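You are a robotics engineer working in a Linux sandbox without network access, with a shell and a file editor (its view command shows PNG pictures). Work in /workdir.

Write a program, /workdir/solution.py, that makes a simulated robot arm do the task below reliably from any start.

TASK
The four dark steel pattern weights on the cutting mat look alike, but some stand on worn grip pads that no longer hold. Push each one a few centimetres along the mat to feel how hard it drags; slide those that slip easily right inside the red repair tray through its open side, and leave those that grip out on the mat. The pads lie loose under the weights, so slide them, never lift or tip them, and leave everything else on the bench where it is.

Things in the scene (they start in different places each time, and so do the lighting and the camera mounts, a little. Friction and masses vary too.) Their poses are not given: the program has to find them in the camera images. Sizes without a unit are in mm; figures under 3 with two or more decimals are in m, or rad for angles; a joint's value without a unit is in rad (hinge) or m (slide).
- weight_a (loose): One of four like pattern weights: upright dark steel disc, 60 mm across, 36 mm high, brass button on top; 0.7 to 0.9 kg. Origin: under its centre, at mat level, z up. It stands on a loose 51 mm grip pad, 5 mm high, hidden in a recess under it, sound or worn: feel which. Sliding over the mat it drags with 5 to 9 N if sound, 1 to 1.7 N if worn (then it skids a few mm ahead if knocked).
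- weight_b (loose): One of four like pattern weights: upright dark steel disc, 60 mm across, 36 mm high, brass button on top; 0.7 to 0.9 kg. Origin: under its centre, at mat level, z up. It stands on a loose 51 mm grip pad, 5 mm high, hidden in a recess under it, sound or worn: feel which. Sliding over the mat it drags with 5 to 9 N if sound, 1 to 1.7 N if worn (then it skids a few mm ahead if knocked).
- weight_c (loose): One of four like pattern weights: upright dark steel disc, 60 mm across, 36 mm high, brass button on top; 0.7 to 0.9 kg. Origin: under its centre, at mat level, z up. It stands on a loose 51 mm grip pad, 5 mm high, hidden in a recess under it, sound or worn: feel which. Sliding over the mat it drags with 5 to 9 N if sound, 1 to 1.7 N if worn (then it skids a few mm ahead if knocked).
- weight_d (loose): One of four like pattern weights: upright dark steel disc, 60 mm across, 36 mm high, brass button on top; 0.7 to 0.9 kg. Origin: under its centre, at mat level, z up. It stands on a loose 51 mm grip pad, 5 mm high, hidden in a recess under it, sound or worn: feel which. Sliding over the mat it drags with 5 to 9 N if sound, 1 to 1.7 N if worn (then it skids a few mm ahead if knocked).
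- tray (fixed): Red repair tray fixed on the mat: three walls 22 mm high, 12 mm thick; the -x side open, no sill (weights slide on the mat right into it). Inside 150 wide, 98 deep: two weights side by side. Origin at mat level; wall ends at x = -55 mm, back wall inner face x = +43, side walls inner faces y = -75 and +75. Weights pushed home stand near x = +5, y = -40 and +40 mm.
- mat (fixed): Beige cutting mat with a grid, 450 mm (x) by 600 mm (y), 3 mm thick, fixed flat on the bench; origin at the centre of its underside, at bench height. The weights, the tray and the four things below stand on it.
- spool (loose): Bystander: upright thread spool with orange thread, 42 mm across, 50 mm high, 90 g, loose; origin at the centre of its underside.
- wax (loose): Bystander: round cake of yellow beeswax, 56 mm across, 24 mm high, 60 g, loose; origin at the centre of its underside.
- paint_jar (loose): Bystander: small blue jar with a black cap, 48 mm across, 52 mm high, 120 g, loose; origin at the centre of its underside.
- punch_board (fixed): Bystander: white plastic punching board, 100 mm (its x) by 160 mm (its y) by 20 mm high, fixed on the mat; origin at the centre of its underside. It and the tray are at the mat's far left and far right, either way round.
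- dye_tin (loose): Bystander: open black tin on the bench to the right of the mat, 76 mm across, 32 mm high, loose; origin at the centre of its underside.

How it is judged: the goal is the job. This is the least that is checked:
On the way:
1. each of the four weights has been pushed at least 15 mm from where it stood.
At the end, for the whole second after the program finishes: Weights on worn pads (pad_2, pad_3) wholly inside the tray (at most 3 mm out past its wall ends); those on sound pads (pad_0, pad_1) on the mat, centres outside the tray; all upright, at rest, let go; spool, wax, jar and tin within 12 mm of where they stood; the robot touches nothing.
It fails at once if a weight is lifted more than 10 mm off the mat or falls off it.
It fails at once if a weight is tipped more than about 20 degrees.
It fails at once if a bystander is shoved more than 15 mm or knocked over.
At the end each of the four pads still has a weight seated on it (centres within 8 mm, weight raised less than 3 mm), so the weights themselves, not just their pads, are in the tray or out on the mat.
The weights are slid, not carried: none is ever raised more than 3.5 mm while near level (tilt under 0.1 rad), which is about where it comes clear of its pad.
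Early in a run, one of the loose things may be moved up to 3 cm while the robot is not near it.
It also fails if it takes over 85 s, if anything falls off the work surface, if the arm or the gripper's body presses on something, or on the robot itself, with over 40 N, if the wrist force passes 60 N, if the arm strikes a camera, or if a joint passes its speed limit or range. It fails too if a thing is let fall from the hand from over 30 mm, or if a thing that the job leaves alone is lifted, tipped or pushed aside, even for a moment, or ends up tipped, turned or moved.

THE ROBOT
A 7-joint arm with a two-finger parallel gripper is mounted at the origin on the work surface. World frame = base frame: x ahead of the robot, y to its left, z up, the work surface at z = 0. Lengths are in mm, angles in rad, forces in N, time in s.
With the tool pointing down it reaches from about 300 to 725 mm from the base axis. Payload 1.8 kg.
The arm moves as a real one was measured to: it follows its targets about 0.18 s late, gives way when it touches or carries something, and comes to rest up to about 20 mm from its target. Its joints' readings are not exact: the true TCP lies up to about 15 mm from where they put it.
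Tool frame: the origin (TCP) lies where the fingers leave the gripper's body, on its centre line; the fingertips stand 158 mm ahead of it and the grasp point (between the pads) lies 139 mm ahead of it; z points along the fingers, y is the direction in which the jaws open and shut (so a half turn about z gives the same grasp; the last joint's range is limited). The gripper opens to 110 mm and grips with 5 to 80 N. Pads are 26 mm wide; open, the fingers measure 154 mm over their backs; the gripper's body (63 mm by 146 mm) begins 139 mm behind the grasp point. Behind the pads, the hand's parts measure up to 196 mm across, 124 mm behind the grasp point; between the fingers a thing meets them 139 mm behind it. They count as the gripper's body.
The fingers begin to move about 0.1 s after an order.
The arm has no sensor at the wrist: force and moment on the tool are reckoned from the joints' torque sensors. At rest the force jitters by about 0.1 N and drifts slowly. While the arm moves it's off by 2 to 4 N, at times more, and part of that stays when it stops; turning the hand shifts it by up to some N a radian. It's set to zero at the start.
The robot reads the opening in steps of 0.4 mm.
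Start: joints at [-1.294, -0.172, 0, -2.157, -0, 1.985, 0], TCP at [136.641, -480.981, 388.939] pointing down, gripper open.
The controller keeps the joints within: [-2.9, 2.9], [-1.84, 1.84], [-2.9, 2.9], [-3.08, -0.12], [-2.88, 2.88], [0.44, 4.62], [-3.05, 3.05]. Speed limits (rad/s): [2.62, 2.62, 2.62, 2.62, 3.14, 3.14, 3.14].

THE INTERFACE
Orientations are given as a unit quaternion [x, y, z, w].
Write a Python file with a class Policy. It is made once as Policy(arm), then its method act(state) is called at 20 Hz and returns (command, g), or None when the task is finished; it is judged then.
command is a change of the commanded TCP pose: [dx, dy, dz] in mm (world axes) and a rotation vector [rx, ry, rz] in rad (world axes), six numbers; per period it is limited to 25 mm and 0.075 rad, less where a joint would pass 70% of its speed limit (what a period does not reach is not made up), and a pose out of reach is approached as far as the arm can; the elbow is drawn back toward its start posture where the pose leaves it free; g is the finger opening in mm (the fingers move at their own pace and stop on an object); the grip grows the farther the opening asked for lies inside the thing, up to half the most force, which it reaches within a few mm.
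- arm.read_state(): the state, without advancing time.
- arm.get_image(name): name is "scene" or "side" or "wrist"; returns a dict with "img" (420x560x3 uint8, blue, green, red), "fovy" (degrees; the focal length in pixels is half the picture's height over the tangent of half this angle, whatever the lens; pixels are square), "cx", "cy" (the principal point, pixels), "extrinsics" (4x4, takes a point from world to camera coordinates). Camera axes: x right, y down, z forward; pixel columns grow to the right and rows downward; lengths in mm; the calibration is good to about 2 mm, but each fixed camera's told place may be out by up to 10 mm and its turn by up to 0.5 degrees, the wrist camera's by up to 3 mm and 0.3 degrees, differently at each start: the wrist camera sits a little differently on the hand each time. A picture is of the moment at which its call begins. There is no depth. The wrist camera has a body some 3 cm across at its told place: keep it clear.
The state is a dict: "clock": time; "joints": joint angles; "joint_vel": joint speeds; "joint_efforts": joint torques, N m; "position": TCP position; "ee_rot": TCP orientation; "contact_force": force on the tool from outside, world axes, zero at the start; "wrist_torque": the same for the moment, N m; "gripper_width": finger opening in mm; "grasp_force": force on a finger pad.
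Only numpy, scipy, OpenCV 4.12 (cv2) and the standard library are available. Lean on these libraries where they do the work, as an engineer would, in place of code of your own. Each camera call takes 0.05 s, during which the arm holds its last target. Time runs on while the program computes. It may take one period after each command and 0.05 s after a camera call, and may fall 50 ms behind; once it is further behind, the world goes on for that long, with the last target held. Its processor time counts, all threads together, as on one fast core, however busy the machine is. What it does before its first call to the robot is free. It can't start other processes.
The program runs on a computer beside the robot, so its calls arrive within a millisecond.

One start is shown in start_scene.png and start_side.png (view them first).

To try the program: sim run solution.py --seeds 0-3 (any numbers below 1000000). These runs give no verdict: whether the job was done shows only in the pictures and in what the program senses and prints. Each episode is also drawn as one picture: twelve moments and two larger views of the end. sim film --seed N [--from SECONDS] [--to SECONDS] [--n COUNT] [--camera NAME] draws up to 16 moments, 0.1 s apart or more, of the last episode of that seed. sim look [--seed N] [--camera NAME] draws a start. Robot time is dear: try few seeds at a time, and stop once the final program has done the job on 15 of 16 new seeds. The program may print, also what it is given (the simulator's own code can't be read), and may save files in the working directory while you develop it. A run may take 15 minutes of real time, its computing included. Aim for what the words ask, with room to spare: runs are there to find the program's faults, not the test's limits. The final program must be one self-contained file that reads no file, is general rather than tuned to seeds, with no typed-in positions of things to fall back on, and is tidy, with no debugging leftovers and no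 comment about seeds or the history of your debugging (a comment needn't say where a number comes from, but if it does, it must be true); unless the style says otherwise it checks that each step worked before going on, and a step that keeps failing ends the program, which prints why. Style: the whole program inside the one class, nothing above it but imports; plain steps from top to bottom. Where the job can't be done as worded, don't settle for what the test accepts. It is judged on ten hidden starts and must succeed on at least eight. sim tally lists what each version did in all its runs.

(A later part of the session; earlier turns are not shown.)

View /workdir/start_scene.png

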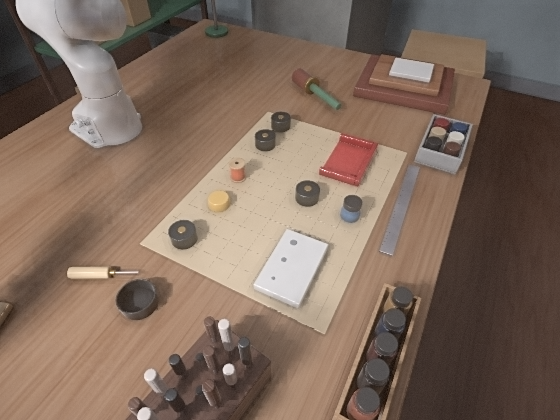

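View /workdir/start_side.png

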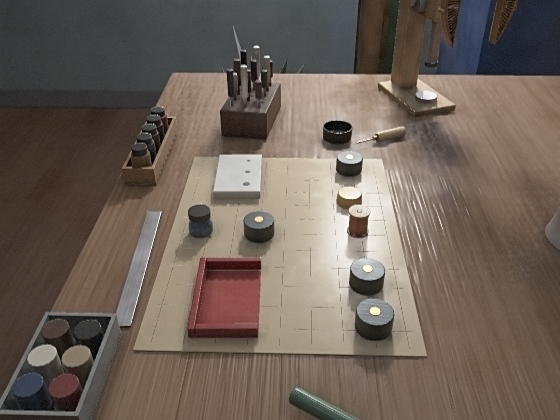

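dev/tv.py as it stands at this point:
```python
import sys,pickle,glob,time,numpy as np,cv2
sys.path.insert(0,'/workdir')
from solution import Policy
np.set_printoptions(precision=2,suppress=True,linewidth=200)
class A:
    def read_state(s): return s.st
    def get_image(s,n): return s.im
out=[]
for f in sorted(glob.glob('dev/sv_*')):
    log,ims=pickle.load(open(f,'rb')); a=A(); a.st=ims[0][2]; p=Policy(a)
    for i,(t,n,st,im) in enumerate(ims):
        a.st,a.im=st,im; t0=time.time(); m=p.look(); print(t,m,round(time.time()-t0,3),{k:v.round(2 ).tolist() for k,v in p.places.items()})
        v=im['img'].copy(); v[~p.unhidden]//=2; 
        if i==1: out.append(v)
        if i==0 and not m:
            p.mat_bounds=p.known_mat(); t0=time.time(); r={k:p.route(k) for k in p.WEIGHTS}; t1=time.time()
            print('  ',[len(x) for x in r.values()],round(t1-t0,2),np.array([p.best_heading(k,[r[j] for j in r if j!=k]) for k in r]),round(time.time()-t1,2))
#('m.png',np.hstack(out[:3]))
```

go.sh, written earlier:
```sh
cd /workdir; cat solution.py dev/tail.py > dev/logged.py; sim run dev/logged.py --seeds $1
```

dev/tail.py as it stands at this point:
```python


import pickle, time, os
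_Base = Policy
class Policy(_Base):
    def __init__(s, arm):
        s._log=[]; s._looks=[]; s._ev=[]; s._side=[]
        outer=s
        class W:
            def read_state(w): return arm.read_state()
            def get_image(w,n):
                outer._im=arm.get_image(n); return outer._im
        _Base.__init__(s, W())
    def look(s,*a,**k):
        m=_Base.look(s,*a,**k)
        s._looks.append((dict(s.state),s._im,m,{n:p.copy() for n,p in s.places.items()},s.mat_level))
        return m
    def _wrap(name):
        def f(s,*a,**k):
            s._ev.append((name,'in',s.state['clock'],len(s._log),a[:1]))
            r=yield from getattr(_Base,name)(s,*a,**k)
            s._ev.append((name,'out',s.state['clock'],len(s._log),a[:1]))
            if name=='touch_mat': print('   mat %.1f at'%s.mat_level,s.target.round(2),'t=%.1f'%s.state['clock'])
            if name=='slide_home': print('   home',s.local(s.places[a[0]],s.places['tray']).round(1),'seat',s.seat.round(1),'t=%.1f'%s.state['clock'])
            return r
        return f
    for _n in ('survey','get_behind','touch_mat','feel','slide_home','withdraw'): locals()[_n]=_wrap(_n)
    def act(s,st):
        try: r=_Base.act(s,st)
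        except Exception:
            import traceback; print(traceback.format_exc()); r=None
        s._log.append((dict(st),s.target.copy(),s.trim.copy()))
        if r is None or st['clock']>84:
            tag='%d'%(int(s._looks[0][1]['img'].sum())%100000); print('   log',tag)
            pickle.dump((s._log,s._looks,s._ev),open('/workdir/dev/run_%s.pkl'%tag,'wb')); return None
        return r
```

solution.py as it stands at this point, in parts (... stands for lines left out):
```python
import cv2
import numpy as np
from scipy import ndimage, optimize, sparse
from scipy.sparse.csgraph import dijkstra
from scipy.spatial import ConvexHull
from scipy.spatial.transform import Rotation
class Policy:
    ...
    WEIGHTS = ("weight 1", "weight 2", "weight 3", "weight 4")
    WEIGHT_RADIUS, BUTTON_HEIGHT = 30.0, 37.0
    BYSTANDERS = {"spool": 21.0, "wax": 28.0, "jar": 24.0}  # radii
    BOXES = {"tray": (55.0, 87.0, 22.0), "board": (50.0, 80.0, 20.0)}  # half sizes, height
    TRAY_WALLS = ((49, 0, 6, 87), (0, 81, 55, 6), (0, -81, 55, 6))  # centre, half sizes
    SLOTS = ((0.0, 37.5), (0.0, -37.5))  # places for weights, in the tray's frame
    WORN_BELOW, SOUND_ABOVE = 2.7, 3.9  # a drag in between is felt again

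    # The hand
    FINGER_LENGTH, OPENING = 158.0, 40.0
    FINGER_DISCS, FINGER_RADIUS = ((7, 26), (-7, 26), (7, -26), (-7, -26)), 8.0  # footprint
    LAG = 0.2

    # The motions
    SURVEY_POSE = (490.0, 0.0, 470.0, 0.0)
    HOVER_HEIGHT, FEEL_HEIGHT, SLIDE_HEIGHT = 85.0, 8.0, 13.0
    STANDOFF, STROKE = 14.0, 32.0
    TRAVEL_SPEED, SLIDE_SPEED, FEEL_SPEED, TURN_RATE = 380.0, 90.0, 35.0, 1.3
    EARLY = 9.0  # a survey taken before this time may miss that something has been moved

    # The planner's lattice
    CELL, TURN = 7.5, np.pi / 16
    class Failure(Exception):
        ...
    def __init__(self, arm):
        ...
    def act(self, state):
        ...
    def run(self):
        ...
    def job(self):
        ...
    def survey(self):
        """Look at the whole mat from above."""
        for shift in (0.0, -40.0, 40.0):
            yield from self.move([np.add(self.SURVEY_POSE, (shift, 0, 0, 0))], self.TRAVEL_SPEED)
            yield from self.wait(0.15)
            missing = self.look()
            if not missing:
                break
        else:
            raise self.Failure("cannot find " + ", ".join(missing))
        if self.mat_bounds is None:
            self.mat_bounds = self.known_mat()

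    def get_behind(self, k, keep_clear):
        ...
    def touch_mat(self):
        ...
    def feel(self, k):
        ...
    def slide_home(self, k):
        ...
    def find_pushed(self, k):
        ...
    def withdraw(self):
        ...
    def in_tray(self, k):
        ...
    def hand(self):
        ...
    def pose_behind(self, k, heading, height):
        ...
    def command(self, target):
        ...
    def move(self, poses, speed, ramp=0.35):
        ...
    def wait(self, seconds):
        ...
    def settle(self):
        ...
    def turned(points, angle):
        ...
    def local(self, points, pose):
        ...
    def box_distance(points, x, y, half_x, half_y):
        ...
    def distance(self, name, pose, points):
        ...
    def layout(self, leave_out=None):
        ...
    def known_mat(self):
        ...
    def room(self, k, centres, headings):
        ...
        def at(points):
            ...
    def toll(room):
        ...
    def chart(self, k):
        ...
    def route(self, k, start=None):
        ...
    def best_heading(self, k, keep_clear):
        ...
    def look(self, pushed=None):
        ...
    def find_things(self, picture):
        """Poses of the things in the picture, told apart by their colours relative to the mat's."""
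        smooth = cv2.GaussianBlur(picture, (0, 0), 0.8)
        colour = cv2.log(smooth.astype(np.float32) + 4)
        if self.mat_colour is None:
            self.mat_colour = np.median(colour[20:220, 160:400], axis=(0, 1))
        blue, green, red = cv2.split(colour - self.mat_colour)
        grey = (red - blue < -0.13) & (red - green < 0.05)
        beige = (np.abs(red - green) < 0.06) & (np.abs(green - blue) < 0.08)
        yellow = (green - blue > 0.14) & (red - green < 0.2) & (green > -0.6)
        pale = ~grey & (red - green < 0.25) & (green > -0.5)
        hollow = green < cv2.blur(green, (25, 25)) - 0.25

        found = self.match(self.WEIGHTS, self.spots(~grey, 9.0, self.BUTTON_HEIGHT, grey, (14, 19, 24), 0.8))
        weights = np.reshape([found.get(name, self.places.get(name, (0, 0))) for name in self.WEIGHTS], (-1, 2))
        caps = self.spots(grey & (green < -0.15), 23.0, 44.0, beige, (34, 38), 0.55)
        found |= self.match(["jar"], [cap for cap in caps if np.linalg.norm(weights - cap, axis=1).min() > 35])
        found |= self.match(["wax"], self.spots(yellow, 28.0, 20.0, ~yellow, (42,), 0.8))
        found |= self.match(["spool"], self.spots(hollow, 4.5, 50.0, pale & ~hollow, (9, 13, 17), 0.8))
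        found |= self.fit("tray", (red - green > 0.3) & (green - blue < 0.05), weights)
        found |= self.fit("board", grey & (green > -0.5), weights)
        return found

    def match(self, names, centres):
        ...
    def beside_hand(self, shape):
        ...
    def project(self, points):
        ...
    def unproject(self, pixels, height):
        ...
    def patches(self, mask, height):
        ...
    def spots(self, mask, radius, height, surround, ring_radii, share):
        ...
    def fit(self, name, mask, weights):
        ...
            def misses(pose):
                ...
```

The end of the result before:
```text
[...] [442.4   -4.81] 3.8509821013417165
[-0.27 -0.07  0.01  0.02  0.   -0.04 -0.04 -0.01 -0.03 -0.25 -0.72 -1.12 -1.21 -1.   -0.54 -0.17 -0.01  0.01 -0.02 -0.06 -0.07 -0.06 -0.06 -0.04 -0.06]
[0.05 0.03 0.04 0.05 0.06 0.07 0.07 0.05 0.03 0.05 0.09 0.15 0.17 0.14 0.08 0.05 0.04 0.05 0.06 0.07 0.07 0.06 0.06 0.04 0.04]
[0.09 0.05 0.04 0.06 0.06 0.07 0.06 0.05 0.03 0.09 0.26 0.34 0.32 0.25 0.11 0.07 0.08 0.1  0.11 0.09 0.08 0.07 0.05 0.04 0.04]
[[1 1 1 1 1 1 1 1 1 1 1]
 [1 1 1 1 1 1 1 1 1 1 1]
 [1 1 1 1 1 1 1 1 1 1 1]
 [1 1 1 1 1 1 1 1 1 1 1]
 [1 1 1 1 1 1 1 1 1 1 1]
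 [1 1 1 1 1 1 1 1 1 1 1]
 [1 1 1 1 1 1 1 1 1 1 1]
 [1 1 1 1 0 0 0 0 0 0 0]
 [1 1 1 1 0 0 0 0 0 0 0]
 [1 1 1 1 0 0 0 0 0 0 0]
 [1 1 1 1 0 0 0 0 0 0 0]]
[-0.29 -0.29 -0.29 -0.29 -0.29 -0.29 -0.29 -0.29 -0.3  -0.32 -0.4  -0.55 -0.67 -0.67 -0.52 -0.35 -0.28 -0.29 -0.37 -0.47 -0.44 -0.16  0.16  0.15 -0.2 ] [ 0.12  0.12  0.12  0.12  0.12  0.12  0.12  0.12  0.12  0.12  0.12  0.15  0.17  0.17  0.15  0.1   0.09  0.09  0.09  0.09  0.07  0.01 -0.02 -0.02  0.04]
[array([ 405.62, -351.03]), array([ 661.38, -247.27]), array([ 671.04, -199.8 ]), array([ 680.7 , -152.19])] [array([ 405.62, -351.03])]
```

```bash
cd /workdir; python3 - <<'E'
s=open('solution.py').read()
s=s.replace("pale = ~grey & (red - green < 0.25) & (green > -0.5)","pale = ~grey & (red - green < 0.16) & (green > -0.3)")
s=s.replace("hollow = green < cv2.blur(green, (25, 25)) - 0.25","hollow = green < cv2.blur(green, (41, 41)) - 0.35")
s=s.replace('self.spots(hollow, 4.5, 50.0, pale & ~hollow, (9, 13, 17), 0.8)','self.spots(hollow, 4.5, 50.0, pale, (9, 13, 17), 0.85)')
open('solution.py','w').write(s)
E
OMP_NUM_THREADS=1 python3 dev/tv.py | grep ^s | sed 's/{.*spool/ spool/;s/tray.*//'; bash dev/go.sh 1
```

```text
s [] 0.09  spool': [433.33, -283.03], '
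s [] 0.066  spool': [432.73, -138.32], '
s ['spool'] 0.041 {'weight 1': [450.89, -279.67], 'weight 2': [456.89, 124.6], 'weight 3': [474.11, 238.53], 'weight 4': [617.03, -31.62], 'jar': [722.09, -16.77], 'wax': [461.38, -21.54], '
s [] 0.043  spool': [473.23, 118.8], '
s [] 0.046  spool': [476.06, 231.2], '
s [] 0.043  spool': [442.26, -4.29], '
seed 1: ran (5.45 s)
  peaks (forces smoothed over 0.04 s; joint_speed as a share of its limit): {'wrist_N': 2.32, 'joint_speed': 0.35}
  printed:
    Stopped: cannot find jar
       log 77856
seed 1 drawn, picture: /workdir/pics/film_8_1.png
1 run
```

```bash
cd /workdir; cat > dev/sl.py <<'E'
import sys,pickle,numpy as np,cv2
log,looks,ev=pickle.load(open('dev/run_%s.pkl'%sys.argv[1],'rb'))
idx=[int(i) for i in sys.argv[2].split(',')] if len(sys.argv)>2 else range(min(len(looks),12))
out=[]
for i in idx:
    st,im,m,pl,lv=looks[i]; v=im['img'].copy()
    f=210/np.tan(np.radians(im['fovy']/2));P=np.array([[f,0,im['cx']],[0,f,im['cy']],[0,0,1]])@np.array(im['extrinsics'])[:3]
    for n,p in pl.items():
        if len(p)==2:
            r,h={'wax':(28,24),'jar':(24,52),'spool':(21,50)}.get(n,(30,36)); a=np.linspace(0,6.283,30); q=p+r*np.c_[np.cos(a),np.sin(a)]
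        else:
            x,y,h=(55,87,22) if n=='tray' else (50,80,20); c,s=np.cos(p[2]),np.sin(p[2]); q=p[:2]+np.array([[x,y],[x,-y],[-x,-y],[-x,y]])@np.array([[c,s],[-s,c]])
        u=np.c_[q,np.full(len(q),lv+h),np.ones(len(q))]@P.T
        cv2.polylines(v,[np.int32(u[:,:2]/u[:,2:])],True,(255,0,255) if n in m else (0,255,0),1)
    cv2.putText(v,'%d t=%.1f'%(i,st['clock']),(5,410),0,.6,(255,255,255),2); out.append(v)
while len(out)%3: out.append(0*out[0])
cv2.imwrite('m.png',np.vstack([np.hstack(out[i:i+3]) for i in range(0,len(out),3)]))
E
python3 dev/sl.py 77856
```

View /workdir/m.png

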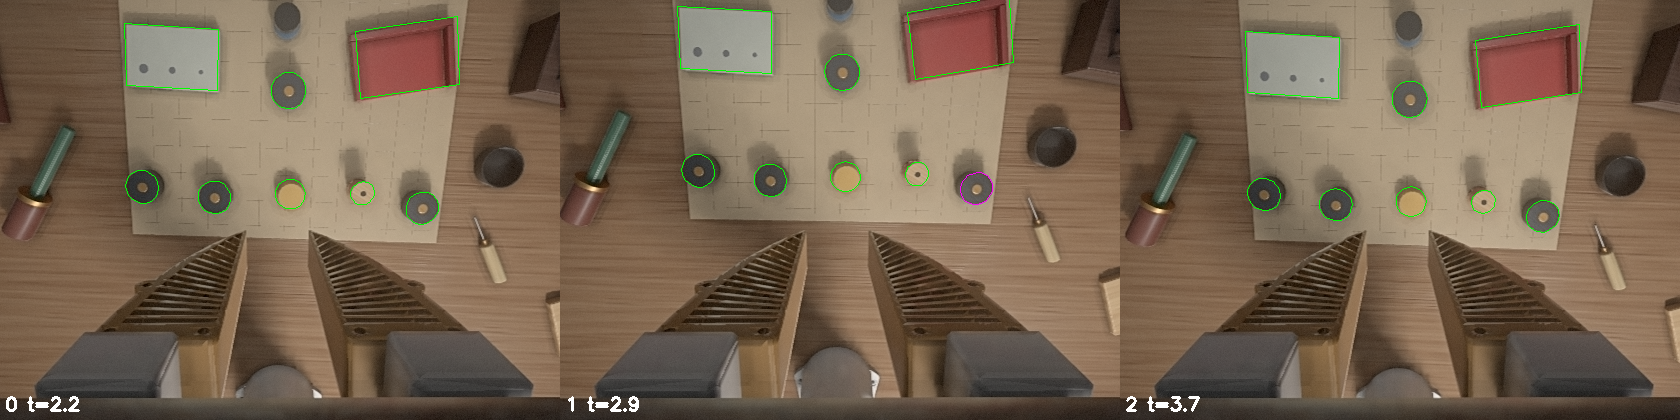

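```bash
cd /workdir; cat > dev/tm2.py <<'E'
import sys,pickle,numpy as np,cv2
np.set_printoptions(precision=2,suppress=True,linewidth=220)
log,looks,ev=pickle.load(open('dev/run_%s.pkl'%sys.argv[1],'rb'))
out=[];ref=None
for st,im,*_ in looks[:3]:
    im=im['img'];c=np.log(cv2.GaussianBlur(im,(0,0),.8).astype(np.float32)+4)
    if ref is None: ref=np.median(c[20:220,160:400],axis=(0,1))
    b,g,r=cv2.split(c-ref)
    grey=(r-b<-.13)&(r-g<.05); mat=(abs(r-g)<.06)&(abs(g-b)<.08)
    v=np.zeros_like(im); v[mat]=(90,90,90); v[grey]=(255,255,255); v[grey&(g<-.15)]=(255,0,0); out.append(np.vstack([v[:240,100:480],im[:240,100:480]]))
    print(ref,(r-b)[5:50:2,288],g[5:50:2,288],(r-b)[188,395:437:2],g[188,395:437:2],sep='\n')
cv2.imwrite('m.png',cv2.resize(np.hstack(out),None,fx=1.6,fy=1.6))
E
python3 dev/tm2.py 77856
```

View /workdir/m.png

```text
[4.85 5.03 5.12]
[-0.09 -0.12 -0.12 -0.12 -0.13 -0.12 -0.11 -0.12 -0.13 -0.13 -0.12 -0.13 -0.12 -0.18 -0.31 -0.41 -0.36 -0.2  -0.06 -0.   -0.01 -0.   -0.  ]
[-0.73 -0.71 -0.71 -0.71 -0.7  -0.71 -0.69 -0.66 -0.69 -0.67 -0.65 -0.67 -0.66 -0.51 -0.39 -0.3  -0.27 -0.27 -0.24 -0.16 -0.12 -0.11 -0.13]
[0.01 0.   0.02 0.04 0.04 0.02 0.03 0.02 0.02 0.02 0.02 0.03 0.03 0.03 0.04 0.02 0.03 0.05 0.01 0.   0.01]
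[ 0.03 -0.03 -0.16 -0.3  -0.36 -0.38 -0.4  -0.41 -0.43 -0.46 -0.46 -0.48 -0.45 -0.43 -0.43 -0.39 -0.34 -0.3  -0.07  0.03  0.04]
[4.85 5.03 5.12]
[-0.11 -0.14 -0.19 -0.26 -0.33 -0.29 -0.2  -0.09 -0.03 -0.01 -0.01 -0.01 -0.01  0.   -0.   -0.01  0.    0.    0.01  0.    0.03  0.02  0.01]
[-0.7  -0.64 -0.41 -0.31 -0.29 -0.23 -0.22 -0.21 -0.16 -0.13 -0.12 -0.09 -0.04 -0.03 -0.04 -0.07 -0.1  -0.12 -0.15 -0.19 -0.27 -0.27 -0.29]
[ 0.06  0.05 -0.01 -0.12 -0.19 -0.21 -0.21 -0.14  0.02  0.12  0.25  0.26  0.18  0.08 -0.07 -0.18 -0.2  -0.17 -0.06 -0.03  0.09]
[-0.4  -0.55 -0.52 -0.51 -0.45 -0.45 -0.45 -0.49 -0.45 -0.13 -0.1  -0.09 -0.08 -0.29 -0.54 -0.53 -0.52 -0.52 -0.48 -0.05 -0.21]
[4.85 5.03 5.12]
[ 0.02  0.02 -0.01 -0.01 -0.07 -0.12 -0.13 -0.13 -0.13 -0.13 -0.13 -0.12 -0.13 -0.12 -0.12 -0.14 -0.12 -0.14 -0.25 -0.37 -0.32 -0.18 -0.05]
[-0.32 -0.35 -0.35 -0.61 -0.69 -0.66 -0.66 -0.66 -0.66 -0.66 -0.67 -0.66 -0.66 -0.65 -0.65 -0.62 -0.65 -0.6  -0.38 -0.32 -0.27 -0.23 -0.23]
[ 0.   -0.01 -0.    0.02  0.02  0.01  0.01  0.02  0.02  0.02  0.01  0.02  0.04  0.02  0.02  0.02  0.03  0.03  0.01  0.    0.  ]
[ 0.08  0.07  0.02 -0.16 -0.25 -0.25 -0.26 -0.27 -0.29 -0.3  -0.31 -0.32 -0.36 -0.32 -0.29 -0.27 -0.25 -0.19 -0.05  0.03  0.05]
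```

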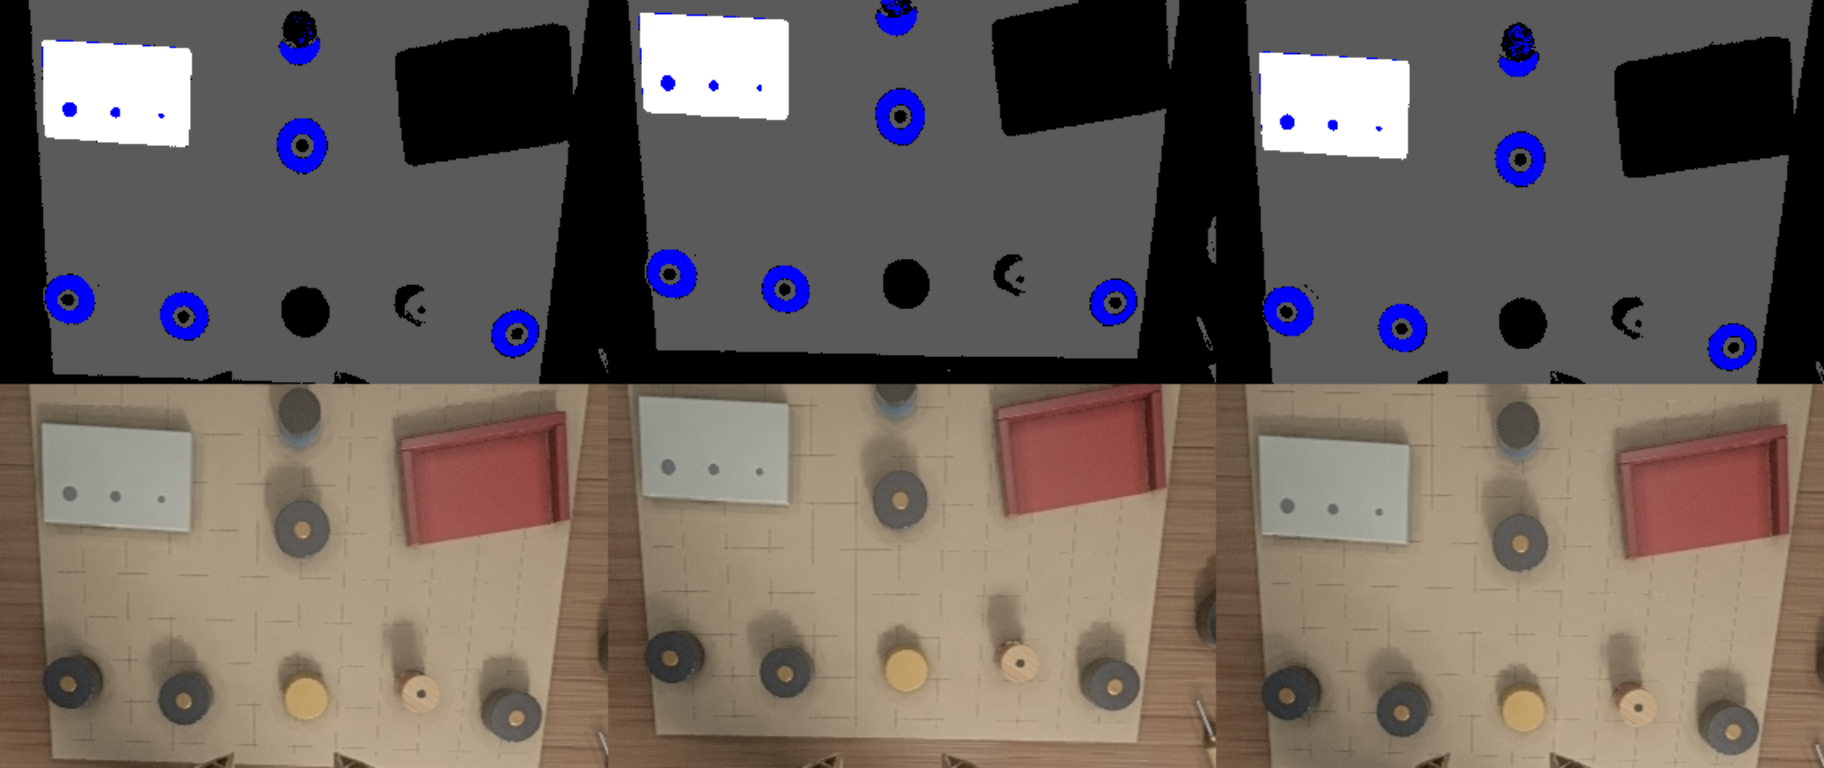

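```bash
cd /workdir; python3 - <<'E'
s=open('solution.py').read()
s=s.replace('''        beige = (np.abs''','''        black = (red - blue + 0.3 * green < -0.23) & (red - green < 0.08)
        steel = grey | black
        beige = (np.abs''')
s=s.replace("self.spots(~grey, 9.0, self.BUTTON_HEIGHT, grey, (14, 19, 24), 0.8)","self.spots(~steel, 9.0, self.BUTTON_HEIGHT, steel, (16, 20, 24), 0.8)")
s=s.replace("self.spots(grey & (green < -0.15), 23.0, 44.0","self.spots(black, 25.0, 38.0")
s=s.replace("beige, (34, 38), 0.55","beige, (36, 40), 0.55")
s=s.replace("(490.0, 0.0, 470.0, 0.0)","(505.0, 0.0, 505.0, 0.0)")
s=s.replace('''        for shift in (0.0, -40.0, 40.0):
            yield from self.move([np.add(self.SURVEY_POSE, (shift, 0, 0, 0))], self.TRAVEL_SPEED)
            yield from self.wait(0.15)
            missing = self.look()
''','''        missing = {*self.WEIGHTS, *self.BYSTANDERS, *self.BOXES}
        for dx, dy in ((0, 0), (-45, 50), (45, -50), (0, -120)):
            yield from self.move([np.add(self.SURVEY_POSE, (dx, dy, 0, 0))], self.TRAVEL_SPEED)
            yield from self.wait(0.25)
            missing &= set(self.look())
''').replace('", ".join(missing)','", ".join(sorted(missing))')
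open('solution.py','w').write(s)
E
cat > dev/reg.py <<'E'
import sys,pickle,glob,time,numpy as np,cv2
sys.path.insert(0,'/workdir')
from solution import Policy
np.set_printoptions(precision=1,suppress=True,linewidth=200)
class A:
    def read_state(s): return s.st
    def get_image(s,n): return s.im
sets=[[(i[2],i[3]) for i in pickle.load(open(f,'rb'))[1]] for f in sorted(glob.glob('dev/sv_*'))]+[[l[:2] for l in pickle.load(open('dev/run_77856.pkl','rb'))[1]]]
for S in sets:
    a=A(); a.st=S[0][0]; p=Policy(a)
    for a.st,a.im in S:
        m=p.look(); print(m,p.places.get('jar'))
E
python3 dev/reg.py; bash dev/go.sh 1
```

```text
[] [735.3 -21.8]
['weight 1', 'weight 2', 'weight 3', 'spool', 'wax'] [736.  -12.3]
[] [743.1 -31. ]
['weight 1', 'weight 2', 'weight 3', 'weight 4', 'spool', 'jar'] [743.  -24.5]
['spool'] [724.9 -15.8]
['weight 1', 'weight 2', 'weight 3', 'spool', 'wax'] [725.2  -5. ]
[] [735.4 -11.9]
['weight 1', 'weight 2', 'weight 3', 'spool', 'wax'] [735.9  -1.8]
[] [730.3  -9.9]
['weight 1', 'weight 2', 'weight 3', 'weight 4', 'spool'] [730.2   0.9]
[] [742.6 -10.3]
['weight 1', 'weight 2', 'weight 3', 'spool', 'wax', 'jar'] [741.   -1.8]
['jar'] None
['jar'] None
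[] [744.7 -13.2]
seed 1: ran (58.53 s, 0.63 s of it while the program computed)
  peaks (forces smoothed over 0.04 s; joint_speed as a share of its limit): {'wrist_N': 14.14, 'joint_speed': 0.54}
  printed:
       mat 3.7 at [449.05 305.54  -1.4   -1.21] t=6.6
    weight 3: pushed 28 mm, drag 5.9 N, sound.
       mat 5.8 at [431.71 172.95  -3.49  -1.21] t=16.3
    weight 2: pushed 32 mm, drag 1.5 N, worn.
       home [ 5.7 40. ] seat [32.9  1.7] t=27.5
       mat 7.2 at [ 6.5553e+02  3.4070e+01 -2.4000e-01 -1.9900e+00] t=34.2
    weight 4: pushed 48 mm, drag 3.0 N, worn.
       home [  4.6 -36.3] seat [32.7  1.8] t=44.0
       mat 5.2 at [ 3.8357e+02 -2.5834e+02 -1.2200e+00 -4.0000e-02] t=50.6
    weight 1: pushed 24 mm, drag 8.2 N, sound.
    Done: all weights felt, the slippery ones are in the tray.
       log 36941
seed 1 drawn, picture: /workdir/pics/film_9_1.png
1 run
```

View /workdir/pics/film_9_1.png

```bash
cd /workdir; cat > dev/pf.py <<'E'
import sys,pickle,numpy as np
from scipy.spatial.transform import Rotation as R
np.set_printoptions(precision=2,suppress=True,linewidth=200)
log,looks,ev=pickle.load(open('dev/run_%s.pkl'%sys.argv[1],'rb'))
print([(e[0],round(e[2],1)) for e in ev if e[1]=='in'])
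F=[e for e in ev if e[0]=='feel']
for a,b in zip(F[::2],F[1::2]):
    print(a)
    t0=log[a[3]][1]; Rz=R.from_euler('z',-t0[3])
    for i in range(a[3]-26,b[3]+12,2):
        st,tg,tr=log[i]; tip=st['position']+158*R.from_quat(st['ee_rot']).as_matrix()[:,2]
        print('%.2f'%st['clock'],Rz.apply(tip-np.r_[t0[:2],0]).round(1),Rz.apply(tg[:3]+tr[:3]-tip).round(1),Rz.apply(st['contact_force']).round(1),Rz.apply(st['wrist_torque']),st['gripper_width'])
E
python3 dev/pf.py 36941
```

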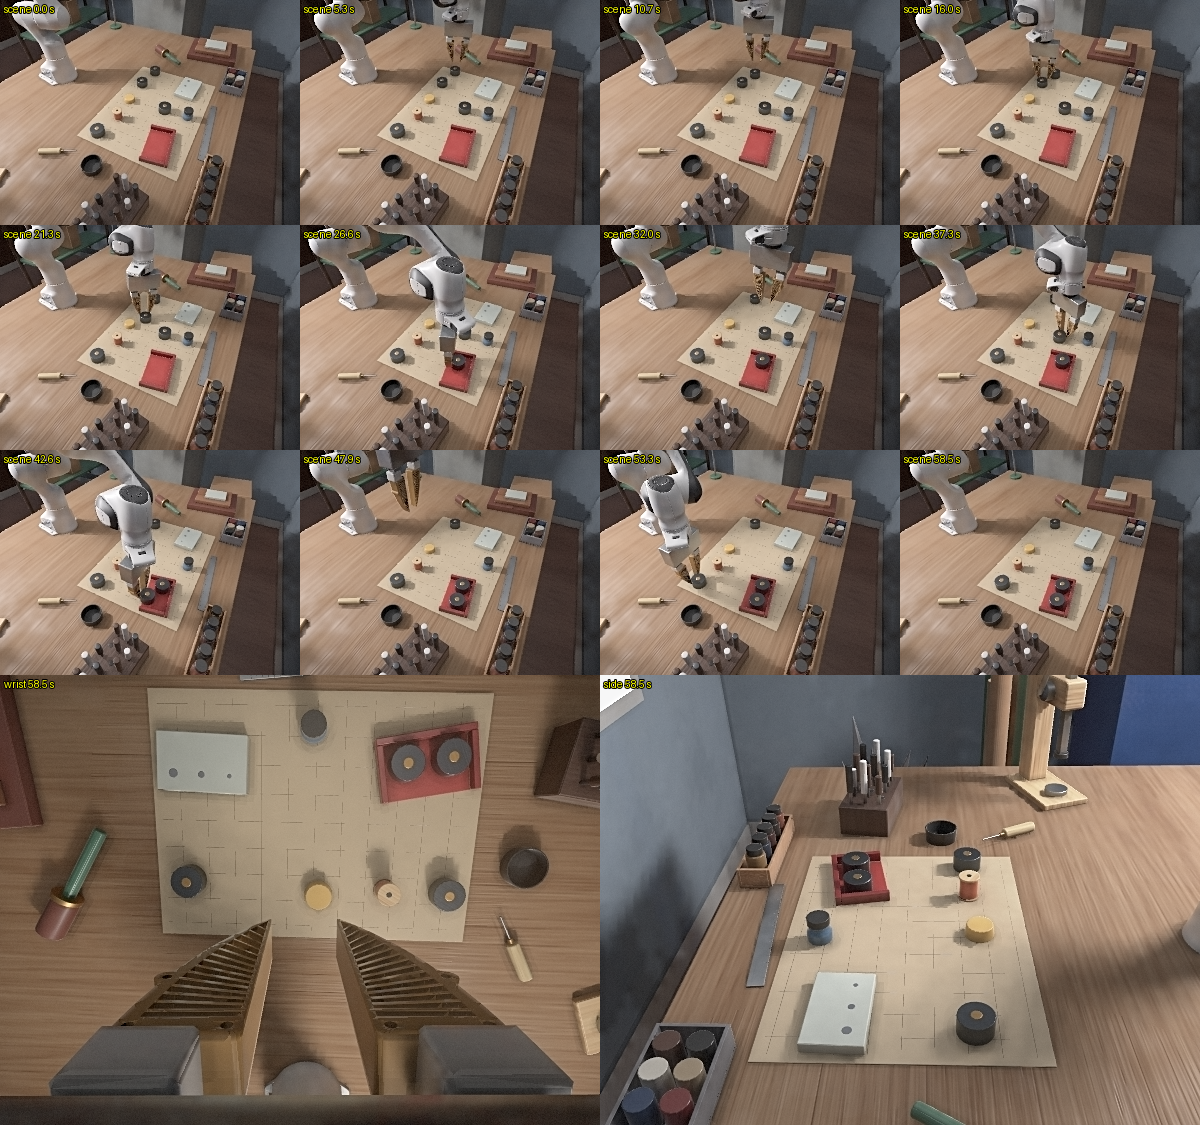

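```text
[('survey', 0.0), ('get_behind', 2.4), ('touch_mat', 5.5), ('feel', 8.0), ('withdraw', 9.6), ('survey', 10.5), ('get_behind', 12.5), ('touch_mat', 15.5), ('feel', 17.8), ('slide_home', 20.1), ('withdraw', 27.5), ('survey', 28.4), ('get_behind', 30.2), ('touch_mat', 33.5), ('feel', 35.6), ('slide_home', 39.0), ('withdraw', 44.0), ('survey', 44.9), ('get_behind', 46.8), ('touch_mat', 49.7), ('feel', 52.0), ('withdraw', 54.4), ('survey', 55.3)]
('feel', 'in', 7.9833, 152, ('weight 3',))
6.68 [1.9 2.9 3.6] [-4.4  0.4 -7.6] [-0.9  1.2  9.5] [-0.64 -0.25  0.17] 40.068
6.78 [1.9 3.  3.7] [-5.  -0.4 -6. ] [-1.1  0.8  9.2] [-0.73 -0.1   0.18] 40.068
6.88 [1.9 3.  3.7] [-5.5 -1.2 -3.9] [-1.1  1.3  8.6] [-0.64 -0.19  0.19] 40.068
6.98 [1.7 3.  3.9] [-6.1 -2.1 -1.3] [-0.5  1.9  7.6] [-0.58 -0.37  0.27] 40.068
7.08 [1.6 3.1 4.1] [-6.7 -3.   0.8] [0.5 1.5 6.1] [-0.53 -0.45  0.28] 40.068
7.18 [1.5 3.1 4.4] [-7.  -3.8  2. ] [0.5 1.3 4.6] [-0.38 -0.5   0.22] 40.068
7.28 [1.5 3.  4.7] [-7.5 -4.5  3.3] [0.8 1.5 3.5] [-0.13 -0.55  0.19] 40.068
7.38 [1.3 2.9 4.9] [-7.8 -5.1  4.6] [1.2 1.7 2.8] [ 0.07 -0.58  0.17] 40.068
7.48 [0.4 2.7 5.2] [-7.3 -5.7  5.9] [-0.4  1.4  1.6] [ 0.16 -0.24  0.07] 40.068
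7.58 [-1.6  2.1  5.4] [-5.2 -5.7  7.3] [-0.7  1.4  1.1] [ 0.15 -0.1   0.09] 40.068
7.68 [-3.8  1.2  5.6] [-2.3 -5.1  8.6] [-0.2  2.3  0.4] [0.15 0.03 0.19] 40.068
7.78 [-5.2  0.4  6.1] [ 0.2 -4.4  9.6] [-0.2  2.5  1.2] [ 0.13 -0.02  0.21] 40.068
7.88 [-5.3  0.2  7.2] [ 1.6 -4.3  9.8] [-0.   2.4  0.6] [0.13 0.01 0.22] 40.068
7.98 [-4.3  0.5  8.6] [ 2.3 -4.7  9.3] [0.8 2.6 1.3] [ 0.13 -0.08  0.22] 40.068
8.08 [-2.9  1.  10.1] [ 4.3 -5.4  8.3] [-0.6  2.   1.3] [ 0.12 -0.04  0.14] 40.068
8.18 [-1.   1.4 11.3] [ 6.2 -6.1  7.2] [-0.8  2.3  1.5] [ 0.11 -0.01  0.15] 40.068
8.28 [ 1.9  1.3 12.1] [ 6.9 -6.4  6.4] [-1.3  0.8  1.1] [0.09 0.   0.04] 40.068
8.38 [ 5.8  1.  12.4] [ 6.6 -6.4  5.9] [-1.3  1.1  1. ] [0.12 0.01 0.06] 40.068
8.48 [10.   0.4 12.4] [ 5.8 -5.9  5.7] [-1.5  1.2  0.9] [0.1  0.01 0.06] 40.068
8.58 [14.1 -0.3 12.3] [ 4.9 -5.2  5.7] [-1.3  0.8  0.2] [0.11 0.08 0.02] 40.068
8.68 [16.3 -1.  12.2] [ 6.  -4.3  5.7] [-3.4  0.5  0.5] [ 0.02  0.71 -0.05] 40.068
8.78 [16.8 -1.5 12.3] [ 9.5 -3.4  5.4] [-5.   1.4 -0.1] [ 0.23  1.01 -0.01] 40.068
8.88 [17.3 -1.7 12.3] [13.8 -2.8  5.3] [-5.6  0.7  0.7] [ 0.12  1.2  -0.03] 40.068
8.98 [18.4 -1.7 12.3] [17.9 -2.3  5.1] [-7.3  0.3  0. ] [-0.    1.74 -0.05] 40.068
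9.08 [20.4 -1.7 12.3] [21.2 -1.6  5. ] [-5.7  1.3  0.1] [0.05 1.67 0.09] 40.068
9.18 [24.1 -1.5 12.3] [22.8 -1.2  4.8] [-5.6  1.1  0.9] [-0.01  1.63  0.05] 40.068
9.28 [29.  -1.1 12.3] [23.1 -1.2  4.7] [-7.7  0.5  0. ] [-0.04  1.74 -0.05] 40.068
9.38 [34.4 -0.6 12.3] [21.1 -1.4  4.5] [-6.7  0.3  0.1] [-0.02  1.72 -0.04] 40.068
9.48 [39.5 -0.2 12.3] [17.2 -1.7  4.4] [-4.6  1.3  0. ] [0.03 1.62 0.07] 40.068
9.58 [43.5  0.  12.3] [13.9 -2.   4.2] [-6.7  1.3  1. ] [0.02 1.58 0.02] 40.068
9.73 [46.1  0.2 12.3] [ 8.  -2.2  4.1] [-6.6  1.8  1.9] [0.05 1.53 0.08] 40.068
9.83 [46.3  0.2 12.3] [ 1.  -2.2  3.9] [-6.6  1.2  1.8] [0.05 1.48 0.03] 40.068
9.93 [46.   0.1 12.3] [-2.9 -2.2  3.8] [-5.1  1.2  1.5] [ 0.13  1.02 -0.  ] 40.068
10.03 [45.4  0.  12.3] [-4.  -2.3  3.6] [-2.   1.5  0.9] [0.25 0.2  0.05] 40.068
10.13 [44.8 -0.1 12.3] [-5.3 -2.7  7.7] [-0.9  1.7  1.2] [ 0.17 -0.04  0.1 ] 40.068
10.23 [44.  -0.2 12.3] [-5.6 -2.8 28.9] [-0.3  1.8  0.3] [0.15 0.   0.13] 40.068
('feel', 'in', 17.75, 339, ('weight 2',))
16.45 [0.3 1.5 5.4] [  0.7   1.  -11.2] [-0.8 -3.4  9.8] [-0.8   0.02 -0.03] 40.068
16.55 [0.4 1.5 5.3] [ 0.5  0.6 -8.8] [-0.9 -3.6  9.9] [-0.81  0.03 -0.06] 40.068
16.65 [0.4 1.5 5.3] [ 0.2  0.2 -6. ] [-1.  -3.6 10.1] [-0.81  0.01 -0.07] 40.068
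16.75 [0.4 1.6 5.4] [-0.1 -0.3 -3.1] [-0.9 -3.9  9.8] [-0.86 -0.07 -0.1 ] 40.068
16.85 [0.4 1.7 5.6] [-0.4 -0.8 -1. ] [-0.8 -3.9  8. ] [-0.9  -0.1  -0.09] 40.068
16.95 [0.4 1.7 5.7] [-0.6 -1.3  0.5] [-0.7 -3.7  6.3] [-0.79 -0.11 -0.1 ] 40.068
17.05 [0.4 1.6 5.9] [-0.8 -1.6  1.9] [-0.4 -2.9  5.3] [-0.6  -0.22 -0.09] 40.068
17.15 [0.4 1.6 6. ] [-1.1 -2.   3.4] [-0.6 -2.5  4.3] [-0.49 -0.23 -0.09] 40.068
17.25 [0.4 1.6 6.1] [-1.3 -2.4  4.8] [-0.8 -2.   3.3] [-0.36 -0.23 -0.09] 40.068
17.35 [0.3 1.6 6.3] [-1.4 -2.8  6.2] [-0.4 -1.3  1.7] [-0.19 -0.24 -0.08] 40.068
17.45 [0.1 1.7 6.5] [-1.4 -3.4  7.6] [-1.  -0.5  0.8] [ 0.04 -0.06 -0.06] 40.068
17.55 [-0.6  2.   6.9] [-0.7 -4.1  8.7] [-1.2 -0.4  0.3] [ 0.06  0.03 -0.06] 40.068
17.65 [-1.4  2.5  7.6] [ 0.1 -5.2  9.6] [-1.1 -0.2 -0.1] [ 0.07  0.08 -0.02] 40.068
17.75 [-1.6  3.   8.8] [ 1.2 -6.6  9.8] [-2.3  0.8 -0.5] [0.14 0.16 0.02] 40.068
17.85 [-1.4  3.4 10.2] [ 4.1 -7.8  9.4] [-2.6  1.6  0.4] [0.13 0.08 0.07] 40.068
17.95 [-0.5  3.5 11.6] [ 6.8 -8.8  8.7] [-2.5  0.8  0.1] [0.11 0.1  0.01] 40.068
18.05 [ 1.6  3.1 12.8] [ 8.3 -9.3  7.7] [-2.3  0.8 -0.5] [0.11 0.16 0.01] 40.068
18.15 [ 4.9  2.5 13.7] [ 8.8 -9.3  6.9] [-0.5  1.4  0.8] [ 0.09 -0.02  0.1 ] 40.068
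18.25 [ 8.6  1.6 14.3] [ 8.8 -8.9  6.2] [-0.1  1.5  0.6] [ 0.09 -0.    0.14] 40.068
18.35 [12.3  0.7 14.5] [ 8.7 -8.2  5.8] [-0.7  0.9  1.1] [ 0.06 -0.04  0.05] 40.068
18.45 [15.3 -0.2 14.5] [ 9.3 -7.4  5.6] [-2.2 -0.8  0.8] [-0.16  0.39 -0.07] 40.068
18.55 [17.  -1.  14.3] [11.7 -6.3  5.6] [-3.2  0.   0.8] [-0.05  0.72 -0.05] 40.068
18.65 [18.7 -1.3 14.3] [14.5 -5.7  5.5] [-3.5  0.8  0.8] [-0.05  0.92  0.07] 40.068
18.75 [21.1 -1.4 14.3] [16.9 -5.3  5.3] [-2.8  1.5 -0.3] [0.07 1.   0.12] 40.068
18.85 [24.7 -1.5 14.3] [18.1 -4.8  5.2] [-2.7  1.8  0. ] [0.13 0.93 0.15] 40.068
18.95 [29.7 -1.6 14.3] [17.7 -4.2  5. ] [-1.5  1.2  0. ] [0.11 0.84 0.1 ] 40.068
19.05 [35.2 -1.9 14.3] [16.1 -3.5  4.9] [-2.1  1.3 -0.9] [0.15 0.89 0.08] 40.068
19.15 [40.5 -2.2 14.3] [12.6 -2.7  4.7] [-2.8  0.5  0.2] [0.12 0.79 0.01] 40.068
19.25 [45.  -2.5 14.3] [ 7.9 -1.8  4.6] [-2.7  1.7  0.6] [0.15 0.75 0.09] 40.068
19.35 [47.7 -2.7 14.3] [ 4.6 -0.9  4.4] [-2.3  3.  -0.5] [0.21 0.77 0.22] 40.068
19.45 [48.3 -2.7 14.3] [ 3.2 -0.1  4.3] [-2.2  2.9 -0.7] [0.23 0.8  0.21] 40.068
19.55 [48.3 -2.7 14.3] [2.5 0.6 4.1] [-2.   2.9 -0.7] [0.23 0.78 0.22] 40.068
19.65 [48.3 -2.7 14.3] [1.7 1.3 4. ] [-2.1  2.7 -0.6] [0.2  0.77 0.22] 40.068
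19.75 [48.3 -2.7 14.3] [0.9 2.  3.8] [-2.   2.5 -0.6] [0.19 0.76 0.18] 40.068
19.85 [48.3 -2.7 14.3] [0.2 2.7 3.7] [-1.7  2.4 -0.7] [0.22 0.74 0.18] 40.068
19.95 [48.2 -2.7 14.3] [-0.4  3.4  3.5] [-1.3  2.3 -0.7] [0.16 0.59 0.18] 40.068
20.05 [48.1 -2.6 14.4] [-1.1  4.   3.3] [-0.9  1.9 -0.9] [0.1  0.49 0.16] 40.068
20.15 [48.  -2.6 14.4] [-0.4  2.5  5. ] [-0.7  1.8 -0.9] [0.06 0.41 0.16] 40.068
20.30 [47.8 -2.4 14.5] [ 2.5 -1.   7.9] [-0.3  1.2 -1.4] [-0.01  0.31  0.1 ] 40.068
20.40 [47.5 -2.9 14.4] [ 9.7 -2.6  8.4] [-3.3  1.  -0.6] [-0.34  0.81  0.11] 40.068
20.50 [47.7 -3.8 14.3] [18.2 -0.8  9.3] [-3.3  0.4  0.8] [-0.45  0.87  0.09] 40.068
20.60 [50.9 -4.5 14.6] [23.9  2.7 10. ] [-3.   0.3  0.6] [-0.35  0.68  0.09] 40.068
20.70 [58.1 -5.  14.7] [25.1  7.3 10.7] [-3.9  0.9  1.3] [-0.25  0.54  0.12] 40.068
('feel', 'in', 35.625, 680, ('weight 4',))
34.33 [-1.1  3.1  7.2] [-0.1  0.8 -8.7] [ 2.5 -4.4  7.5] [-0.56 -0.37 -0.16] 40.068
34.42 [-1.1  3.1  7.2] [ 0.1 -0.  -6.9] [ 2.5 -4.5  7.7] [-0.6  -0.37 -0.19] 40.068
34.52 [-1.1  3.1  7.2] [ 0.2 -0.8 -4.6] [ 2.6 -4.5  7.7] [-0.58 -0.38 -0.16] 40.068
34.62 [-1.1  3.1  7.2] [ 0.3 -1.7 -1.7] [ 2.5 -4.5  7.6] [-0.59 -0.37 -0.17] 40.068
34.73 [-1.1  3.2  7.4] [ 0.5 -2.6  0.6] [ 2.7 -4.5  5.9] [-0.61 -0.39 -0.18] 40.068
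34.83 [-1.1  3.1  7.6] [ 0.6 -3.3  1.8] [ 2.2 -3.5  4.2] [-0.38 -0.24 -0.15] 40.068
34.92 [-1.   3.   7.7] [ 0.7 -4.   3.2] [ 1.8 -2.8  2.9] [-0.17 -0.12 -0.13] 40.068
35.02 [-1.   2.9  7.8] [ 0.8 -4.7  4.7] [ 1.7 -2.6  2.4] [-0.04 -0.05 -0.14] 40.068
35.12 [-0.9  2.8  8. ] [ 0.8 -5.4  6.1] [ 0.9 -2.3  1.6] [ 0.1   0.03 -0.17] 40.068
35.23 [-0.8  2.6  8.1] [ 0.7 -5.8  7.5] [ 1.2 -2.4  1.3] [ 0.06 -0.05 -0.16] 40.068
35.33 [-0.5  1.9  8.3] [ 0.4 -5.6  8.9] [ 1.5 -2.2  0.8] [ 0.04 -0.07 -0.16] 40.068
35.42 [-0.1  1.3  8.9] [-0.  -5.4  9.8] [ 2.4 -2.6  0.4] [ 0.02 -0.07 -0.14] 40.068
35.52 [-0.   1.  10.2] [-0.3 -5.4 10. ] [ 1.8 -3.   0.3] [ 0.02 -0.03 -0.2 ] 40.068
35.62 [-0.2  1.1 11.9] [ 0.3 -5.7  9.2] [ 2.  -2.7 -0.4] [ 0.06  0.03 -0.17] 40.068
35.73 [-0.5  1.2 13.6] [ 3.4 -6.1  8.1] [ 1.4 -3.2  0.4] [ 0.01 -0.04 -0.21] 40.068
35.83 [-0.5  1.  14.9] [ 6.9 -6.3  6.9] [ 0.8 -3.4  0.5] [ 0.   -0.02 -0.27] 40.068
35.92 [ 0.1  0.2 15.6] [10.3 -5.5  6.1] [ 1.3 -2.9  1.1] [ 0.01 -0.04 -0.18] 40.068
36.02 [ 2.  -1.  15.8] [12.8 -4.1  5.8] [ 0.9 -2.8  1.6] [-0.02 -0.09 -0.18] 40.068
36.12 [ 5.7 -1.9 15.8] [13.6 -2.8  5.6] [ 1.4 -2.5 -0.5] [ 0.03  0.05 -0.17] 40.068
36.23 [10.5 -2.4 15.7] [13.  -1.7  5.6] [ 0.3 -3.4  0.3] [-0.    0.04 -0.27] 40.068
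36.33 [14.4 -1.4 15.8] [13.1 -2.2  5.3] [-0.2 -3.3  0. ] [ 0.06  0.64 -0.2 ] 40.068
36.42 [17.3 -0.4 15.9] [14.2 -3.1  5. ] [-0.9 -2.5  0.5] [-0.06  0.68 -0.19] 40.068
36.52 [19.9 -0.3 15.9] [15.8 -3.1  4.8] [-0.9 -2.4 -1.6] [ 0.04  0.94 -0.17] 40.068
36.62 [22.9 -0.2 15.9] [17.2 -3.1  4.7] [-1.6 -1.8 -0.5] [ 0.01  0.9  -0.15] 40.068
36.73 [26.5 -0.  15.8] [17.9 -3.3  4.5] [-1.2 -2.   0.9] [-0.01  0.79 -0.14] 40.068
36.83 [30.9  0.2 15.8] [17.6 -3.6  4.4] [-1.3 -2.2  0.2] [-0.03  0.84 -0.18] 40.068
36.92 [35.7  0.5 15.8] [16.7 -3.9  4.3] [-0.5 -1.6  1.3] [-0.03  0.72 -0.09] 40.068
37.02 [40.3  0.6 15.8] [13.8 -4.3  4.1] [-0.7 -1.3  0.6] [ 0.01  0.79 -0.09] 40.068
37.12 [44.5  0.7 15.8] [ 9.5 -4.5  4. ] [-1.5 -1.9  0.2] [ 0.03  0.81 -0.18] 40.068
37.23 [47.4  0.6 15.8] [ 6.1 -4.6  3.8] [-1.  -1.7 -0.5] [ 0.09  0.78 -0.14] 40.068
37.33 [48.5  0.5 15.7] [ 4.4 -4.6  3.7] [-1.2 -1.4 -0.4] [ 0.19  0.77 -0.13] 40.068
37.42 [48.4  0.5 15.7] [ 3.6 -4.7  3.6] [-1.5 -1.4 -0.5] [ 0.13  0.79 -0.13] 40.068
37.52 [48.4  0.5 15.7] [ 2.8 -4.8  3.5] [-1.5 -1.4 -0.5] [ 0.14  0.76 -0.14] 40.068
37.62 [48.4  0.5 15.7] [ 2.  -4.9  3.4] [-1.5 -1.4 -0.5] [ 0.18  0.78 -0.11] 40.068
37.73 [48.4  0.5 15.7] [ 1.2 -5.1  3.2] [-1.5 -1.4 -0.5] [ 0.17  0.78 -0.14] 40.068
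37.83 [48.4  0.5 15.7] [ 0.5 -5.2  3.1] [-1.4 -1.5 -0.5] [ 0.17  0.74 -0.15] 40.068
37.92 [48.3  0.4 15.7] [-0.2 -5.3  3. ] [-1.4 -1.4 -0.6] [ 0.23  0.66 -0.15] 40.068
38.02 [48.3  0.4 15.7] [-0.3 -5.3  2.8] [-1.1 -1.3 -0.7] [ 0.22  0.58 -0.13] 40.068
38.17 [48.2  0.4 15.7] [ 1.7 -5.3  2.7] [-0.9 -1.2 -0.7] [ 0.27  0.48 -0.13] 40.068
38.27 [48.2  0.4 15.7] [ 4.4 -5.3  2.6] [-1.  -0.7 -0.6] [ 0.29  0.52 -0.11] 40.068
38.38 [48.2  0.3 15.5] [ 7.5 -5.2  2.6] [-0.6 -0.5 -0.3] [ 0.28  0.5  -0.07] 40.068
38.48 [48.3  0.3 15.3] [11.4 -5.1  2.8] [-1.  -0.7  0.1] [ 0.25  0.65 -0.08] 40.068
38.58 [48.8  0.4 15.3] [15.6 -5.1  2.8] [-2.3 -1.1 -0. ] [ 0.15  0.96 -0.1 ] 40.068
38.67 [50.4  0.3 15.2] [17.4 -5.   2.8] [-3.4 -1.2  1.4] [ 0.08  1.02 -0.14] 40.068
38.77 [53.8  0.2 15.2] [15.7 -5.   2.8] [-3.  -2.   1.3] [ 0.03  0.94 -0.17] 40.068
38.88 [58.2  0.1 15.2] [12.8 -4.8  2.8] [-1.8 -1.9  1. ] [ 0.03  0.85 -0.17] 40.068
38.98 [61.9  0.  15.2] [13.5 -4.6  4.7] [-1.7 -1.1  1.5] [ 0.05  0.76 -0.09] 40.068
39.12 [64.8 -0.1 15.3] [17.9 -4.6  7.7] [-3.  -1.8  1.7] [ 0.06  0.81 -0.19] 40.068
39.23 [66.8 -0.3 15.6] [24.8 -5.2  7.9] [-2.9 -2.3 -0.2] [ 0.07  0.91 -0.22] 40.068
39.33 [72.1 -0.8 15.8] [28.2 -5.9  8.5] [-3.5 -2.  -1.1] [ 0.11  0.92 -0.18] 40.068
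39.42 [80.9 -1.2 15.7] [28.2 -6.9  9.5] [-0.8 -3.3 -1.4] [ 0.06  0.79 -0.26] 40.068
39.52 [91.6 -1.7 15.9] [25.9 -8.1 10.2] [-1.4 -1.6 -0.3] [ 0.09  0.61 -0.14] 40.068
('feel', 'in', 51.9833, 994, ('weight 1',))
50.68 [-0.1 -2.3  5.3] [ 1.5  0.9 -9.2] [-0.4  7.4 12.6] [0.63 0.61 0.49] 40.068
50.78 [-0.1 -2.3  5.3] [ 1.3  1.5 -7.5] [-0.2  7.2 12.8] [0.59 0.62 0.5 ] 40.068
50.88 [-0.1 -2.3  5.3] [ 1.2  2.1 -5.3] [-0.3  7.1 13. ] [0.53 0.63 0.51] 40.068
50.98 [-0.  -2.3  5.4] [ 1.   2.8 -2.5] [-0.5  7.1 12.3] [0.47 0.68 0.5 ] 40.068
51.08 [ 0.1 -2.3  5.5] [ 0.8  3.5 -0.2] [-0.1  7.1 10.6] [0.38 0.65 0.54] 40.068
51.18 [ 0.2 -2.3  5.6] [0.5 4.  1.1] [-0.3  6.6  8.5] [0.26 0.63 0.5 ] 40.068
51.28 [ 0.2 -2.3  5.8] [0.3 4.5 2.6] [-0.   6.1  7.1] [0.14 0.54 0.5 ] 40.068
51.38 [ 0.2 -2.2  5.9] [0.1 5.  4. ] [0.2 5.9 5.9] [0.04 0.41 0.5 ] 40.068
51.48 [ 0.3 -2.1  6. ] [-0.3  5.5  5.4] [0.6 6.  4.4] [-0.01  0.22  0.56] 40.068
51.58 [ 0.8 -1.7  6.3] [-1.1  5.5  6.7] [1.5 5.9 2.3] [ 0.04 -0.07  0.55] 40.068
51.68 [ 1.7 -0.6  6.6] [-2.5  4.7  8. ] [1.4 6.3 1. ] [ 0.19 -0.11  0.52] 40.068
51.78 [2.8 0.4 7.1] [-4.3  3.7  9. ] [2.4 7.1 1. ] [ 0.2  -0.15  0.6 ] 40.068
51.88 [3.4 0.7 8.1] [-6.   3.2  9.5] [2.4 7.5 1. ] [ 0.22 -0.16  0.63] 40.068
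51.98 [3.6 0.3 9.4] [-6.7  3.4  9.3] [2.3 7.2 0.1] [ 0.25 -0.04  0.62] 40.068
52.08 [ 3.2 -0.3 10.8] [-4.5  4.1  8.6] [2.  5.9 0.4] [ 0.19 -0.06  0.51] 40.068
52.18 [ 3.  -0.9 12.2] [-1.7  4.9  7.6] [1.8 6.8 0.3] [ 0.23 -0.02  0.58] 40.068
52.28 [ 3.7 -1.1 13.3] [0.7 5.4 6.5] [1.8 5.7 0. ] [0.2  0.03 0.52] 40.068
52.38 [ 4.5 -0.3 13.8] [3.4 4.7 5.9] [2.4 6.  0. ] [ 0.19 -0.02  0.55] 40.068
52.48 [ 5.5  1.2 13.8] [6.8 2.9 5.7] [1.5 6.9 0.3] [ 0.23 -0.01  0.6 ] 40.068
52.58 [ 6.9  2.7 14.1] [10.3  0.9  5.3] [1.9 5.9 0.8] [ 0.19 -0.06  0.52] 40.068
52.68 [ 9.7  3.2 15.3] [12.5 -0.5  3.6] [1.2 6.9 0.5] [0.23 0.03 0.57] 40.068
52.78 [10.8  3.4 16.1] [16.4 -1.5  2.1] [-1.1  6.4 -1.3] [-0.09  0.76  0.54] 40.068
52.88 [11.3  3.  15.6] [20.9 -2.   1.9] [-3.2  7.7  0.9] [0.16 1.24 0.57] 40.068
52.98 [13.2  2.3 15.7] [24.  -2.1  1.2] [-2.8  6.9  1.1] [-0.    1.25  0.56] 40.068
53.08 [16.9  0.8 15.8] [25.2 -0.9  0.4] [-2.5  6.   0.9] [-0.15  1.22  0.55] 40.068
53.18 [20.1 -0.1 15.3] [27.  -0.1  0.4] [-6.5  7.1  5. ] [-0.09  2.62  0.7 ] 40.068
53.28 [20.1 -0.2 15.4] [32.   0.  -0.2] [-6.8  7.2  4.3] [0.1  2.69 0.7 ] 40.068
53.38 [22.8 -0.2 15.4] [32.5 -0.1 -0.9] [-7.3  7.   3.7] [0.09 2.51 0.66] 40.068
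53.48 [27.1 -0.  15.4] [29.8 -0.3 -1.4] [-7.   7.2  4.8] [0.12 2.56 0.65] 40.068
53.58 [31.  -0.  15.3] [27.4 -0.4 -1.8] [-7.6  7.6  5. ] [0.17 2.73 0.69] 40.068
53.68 [33.  -0.1 15.2] [27.  -0.4 -2.2] [-9.1  6.7  6.3] [0.23 3.05 0.61] 40.068
53.78 [33.3 -0.1 15.2] [28.2 -0.4 -2.7] [-9.4  6.3  6.7] [0.26 3.14 0.57] 40.068
53.88 [33.9 -0.1 15.2] [29.3 -0.4 -3.2] [-9.8  6.   6.6] [0.23 3.17 0.55] 40.068
53.98 [34.8 -0.2 15.1] [29.8 -0.4 -3.7] [-9.1  6.2  6.8] [0.23 3.23 0.59] 40.068
54.08 [35.9 -0.2 15.1] [30.4 -0.3 -4.1] [-9.7  6.7  7.1] [0.3  3.36 0.63] 40.068
54.18 [36.9 -0.2 15.1] [30.9 -0.3 -4.5] [-9.8  6.9  6.8] [0.33 3.46 0.63] 40.068
54.28 [38.  -0.2 15. ] [31.4 -0.2 -5. ] [-10.2   7.5   7.3] [0.33 3.55 0.69] 40.068
54.38 [39.  -0.3 15. ] [30.8 -0.1 -5.4] [-10.3   6.6   7.8] [0.33 3.62 0.62] 40.068
54.53 [40.5 -0.3 15. ] [25.3  0.  -5.8] [-10.8   6.9   8. ] [0.36 3.66 0.64] 40.068
54.63 [40.9 -0.3 14.7] [20.3  0.  -5.9] [-9.   6.1  7.5] [0.14 3.33 0.62] 40.068
54.73 [40.8 -0.2 14.6] [19.2  0.1 -6.2] [-8.1  6.2  7.2] [0.22 3.15 0.64] 40.068
54.83 [40.8 -0.3 14.6] [17.7  0.2 -6.5] [-7.9  6.6  7. ] [0.34 3.08 0.64] 40.068
54.93 [40.8 -0.3 14.6] [16.2  0.3  5.9] [-7.5  6.8  6.4] [0.37 2.97 0.64] 40.068
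```

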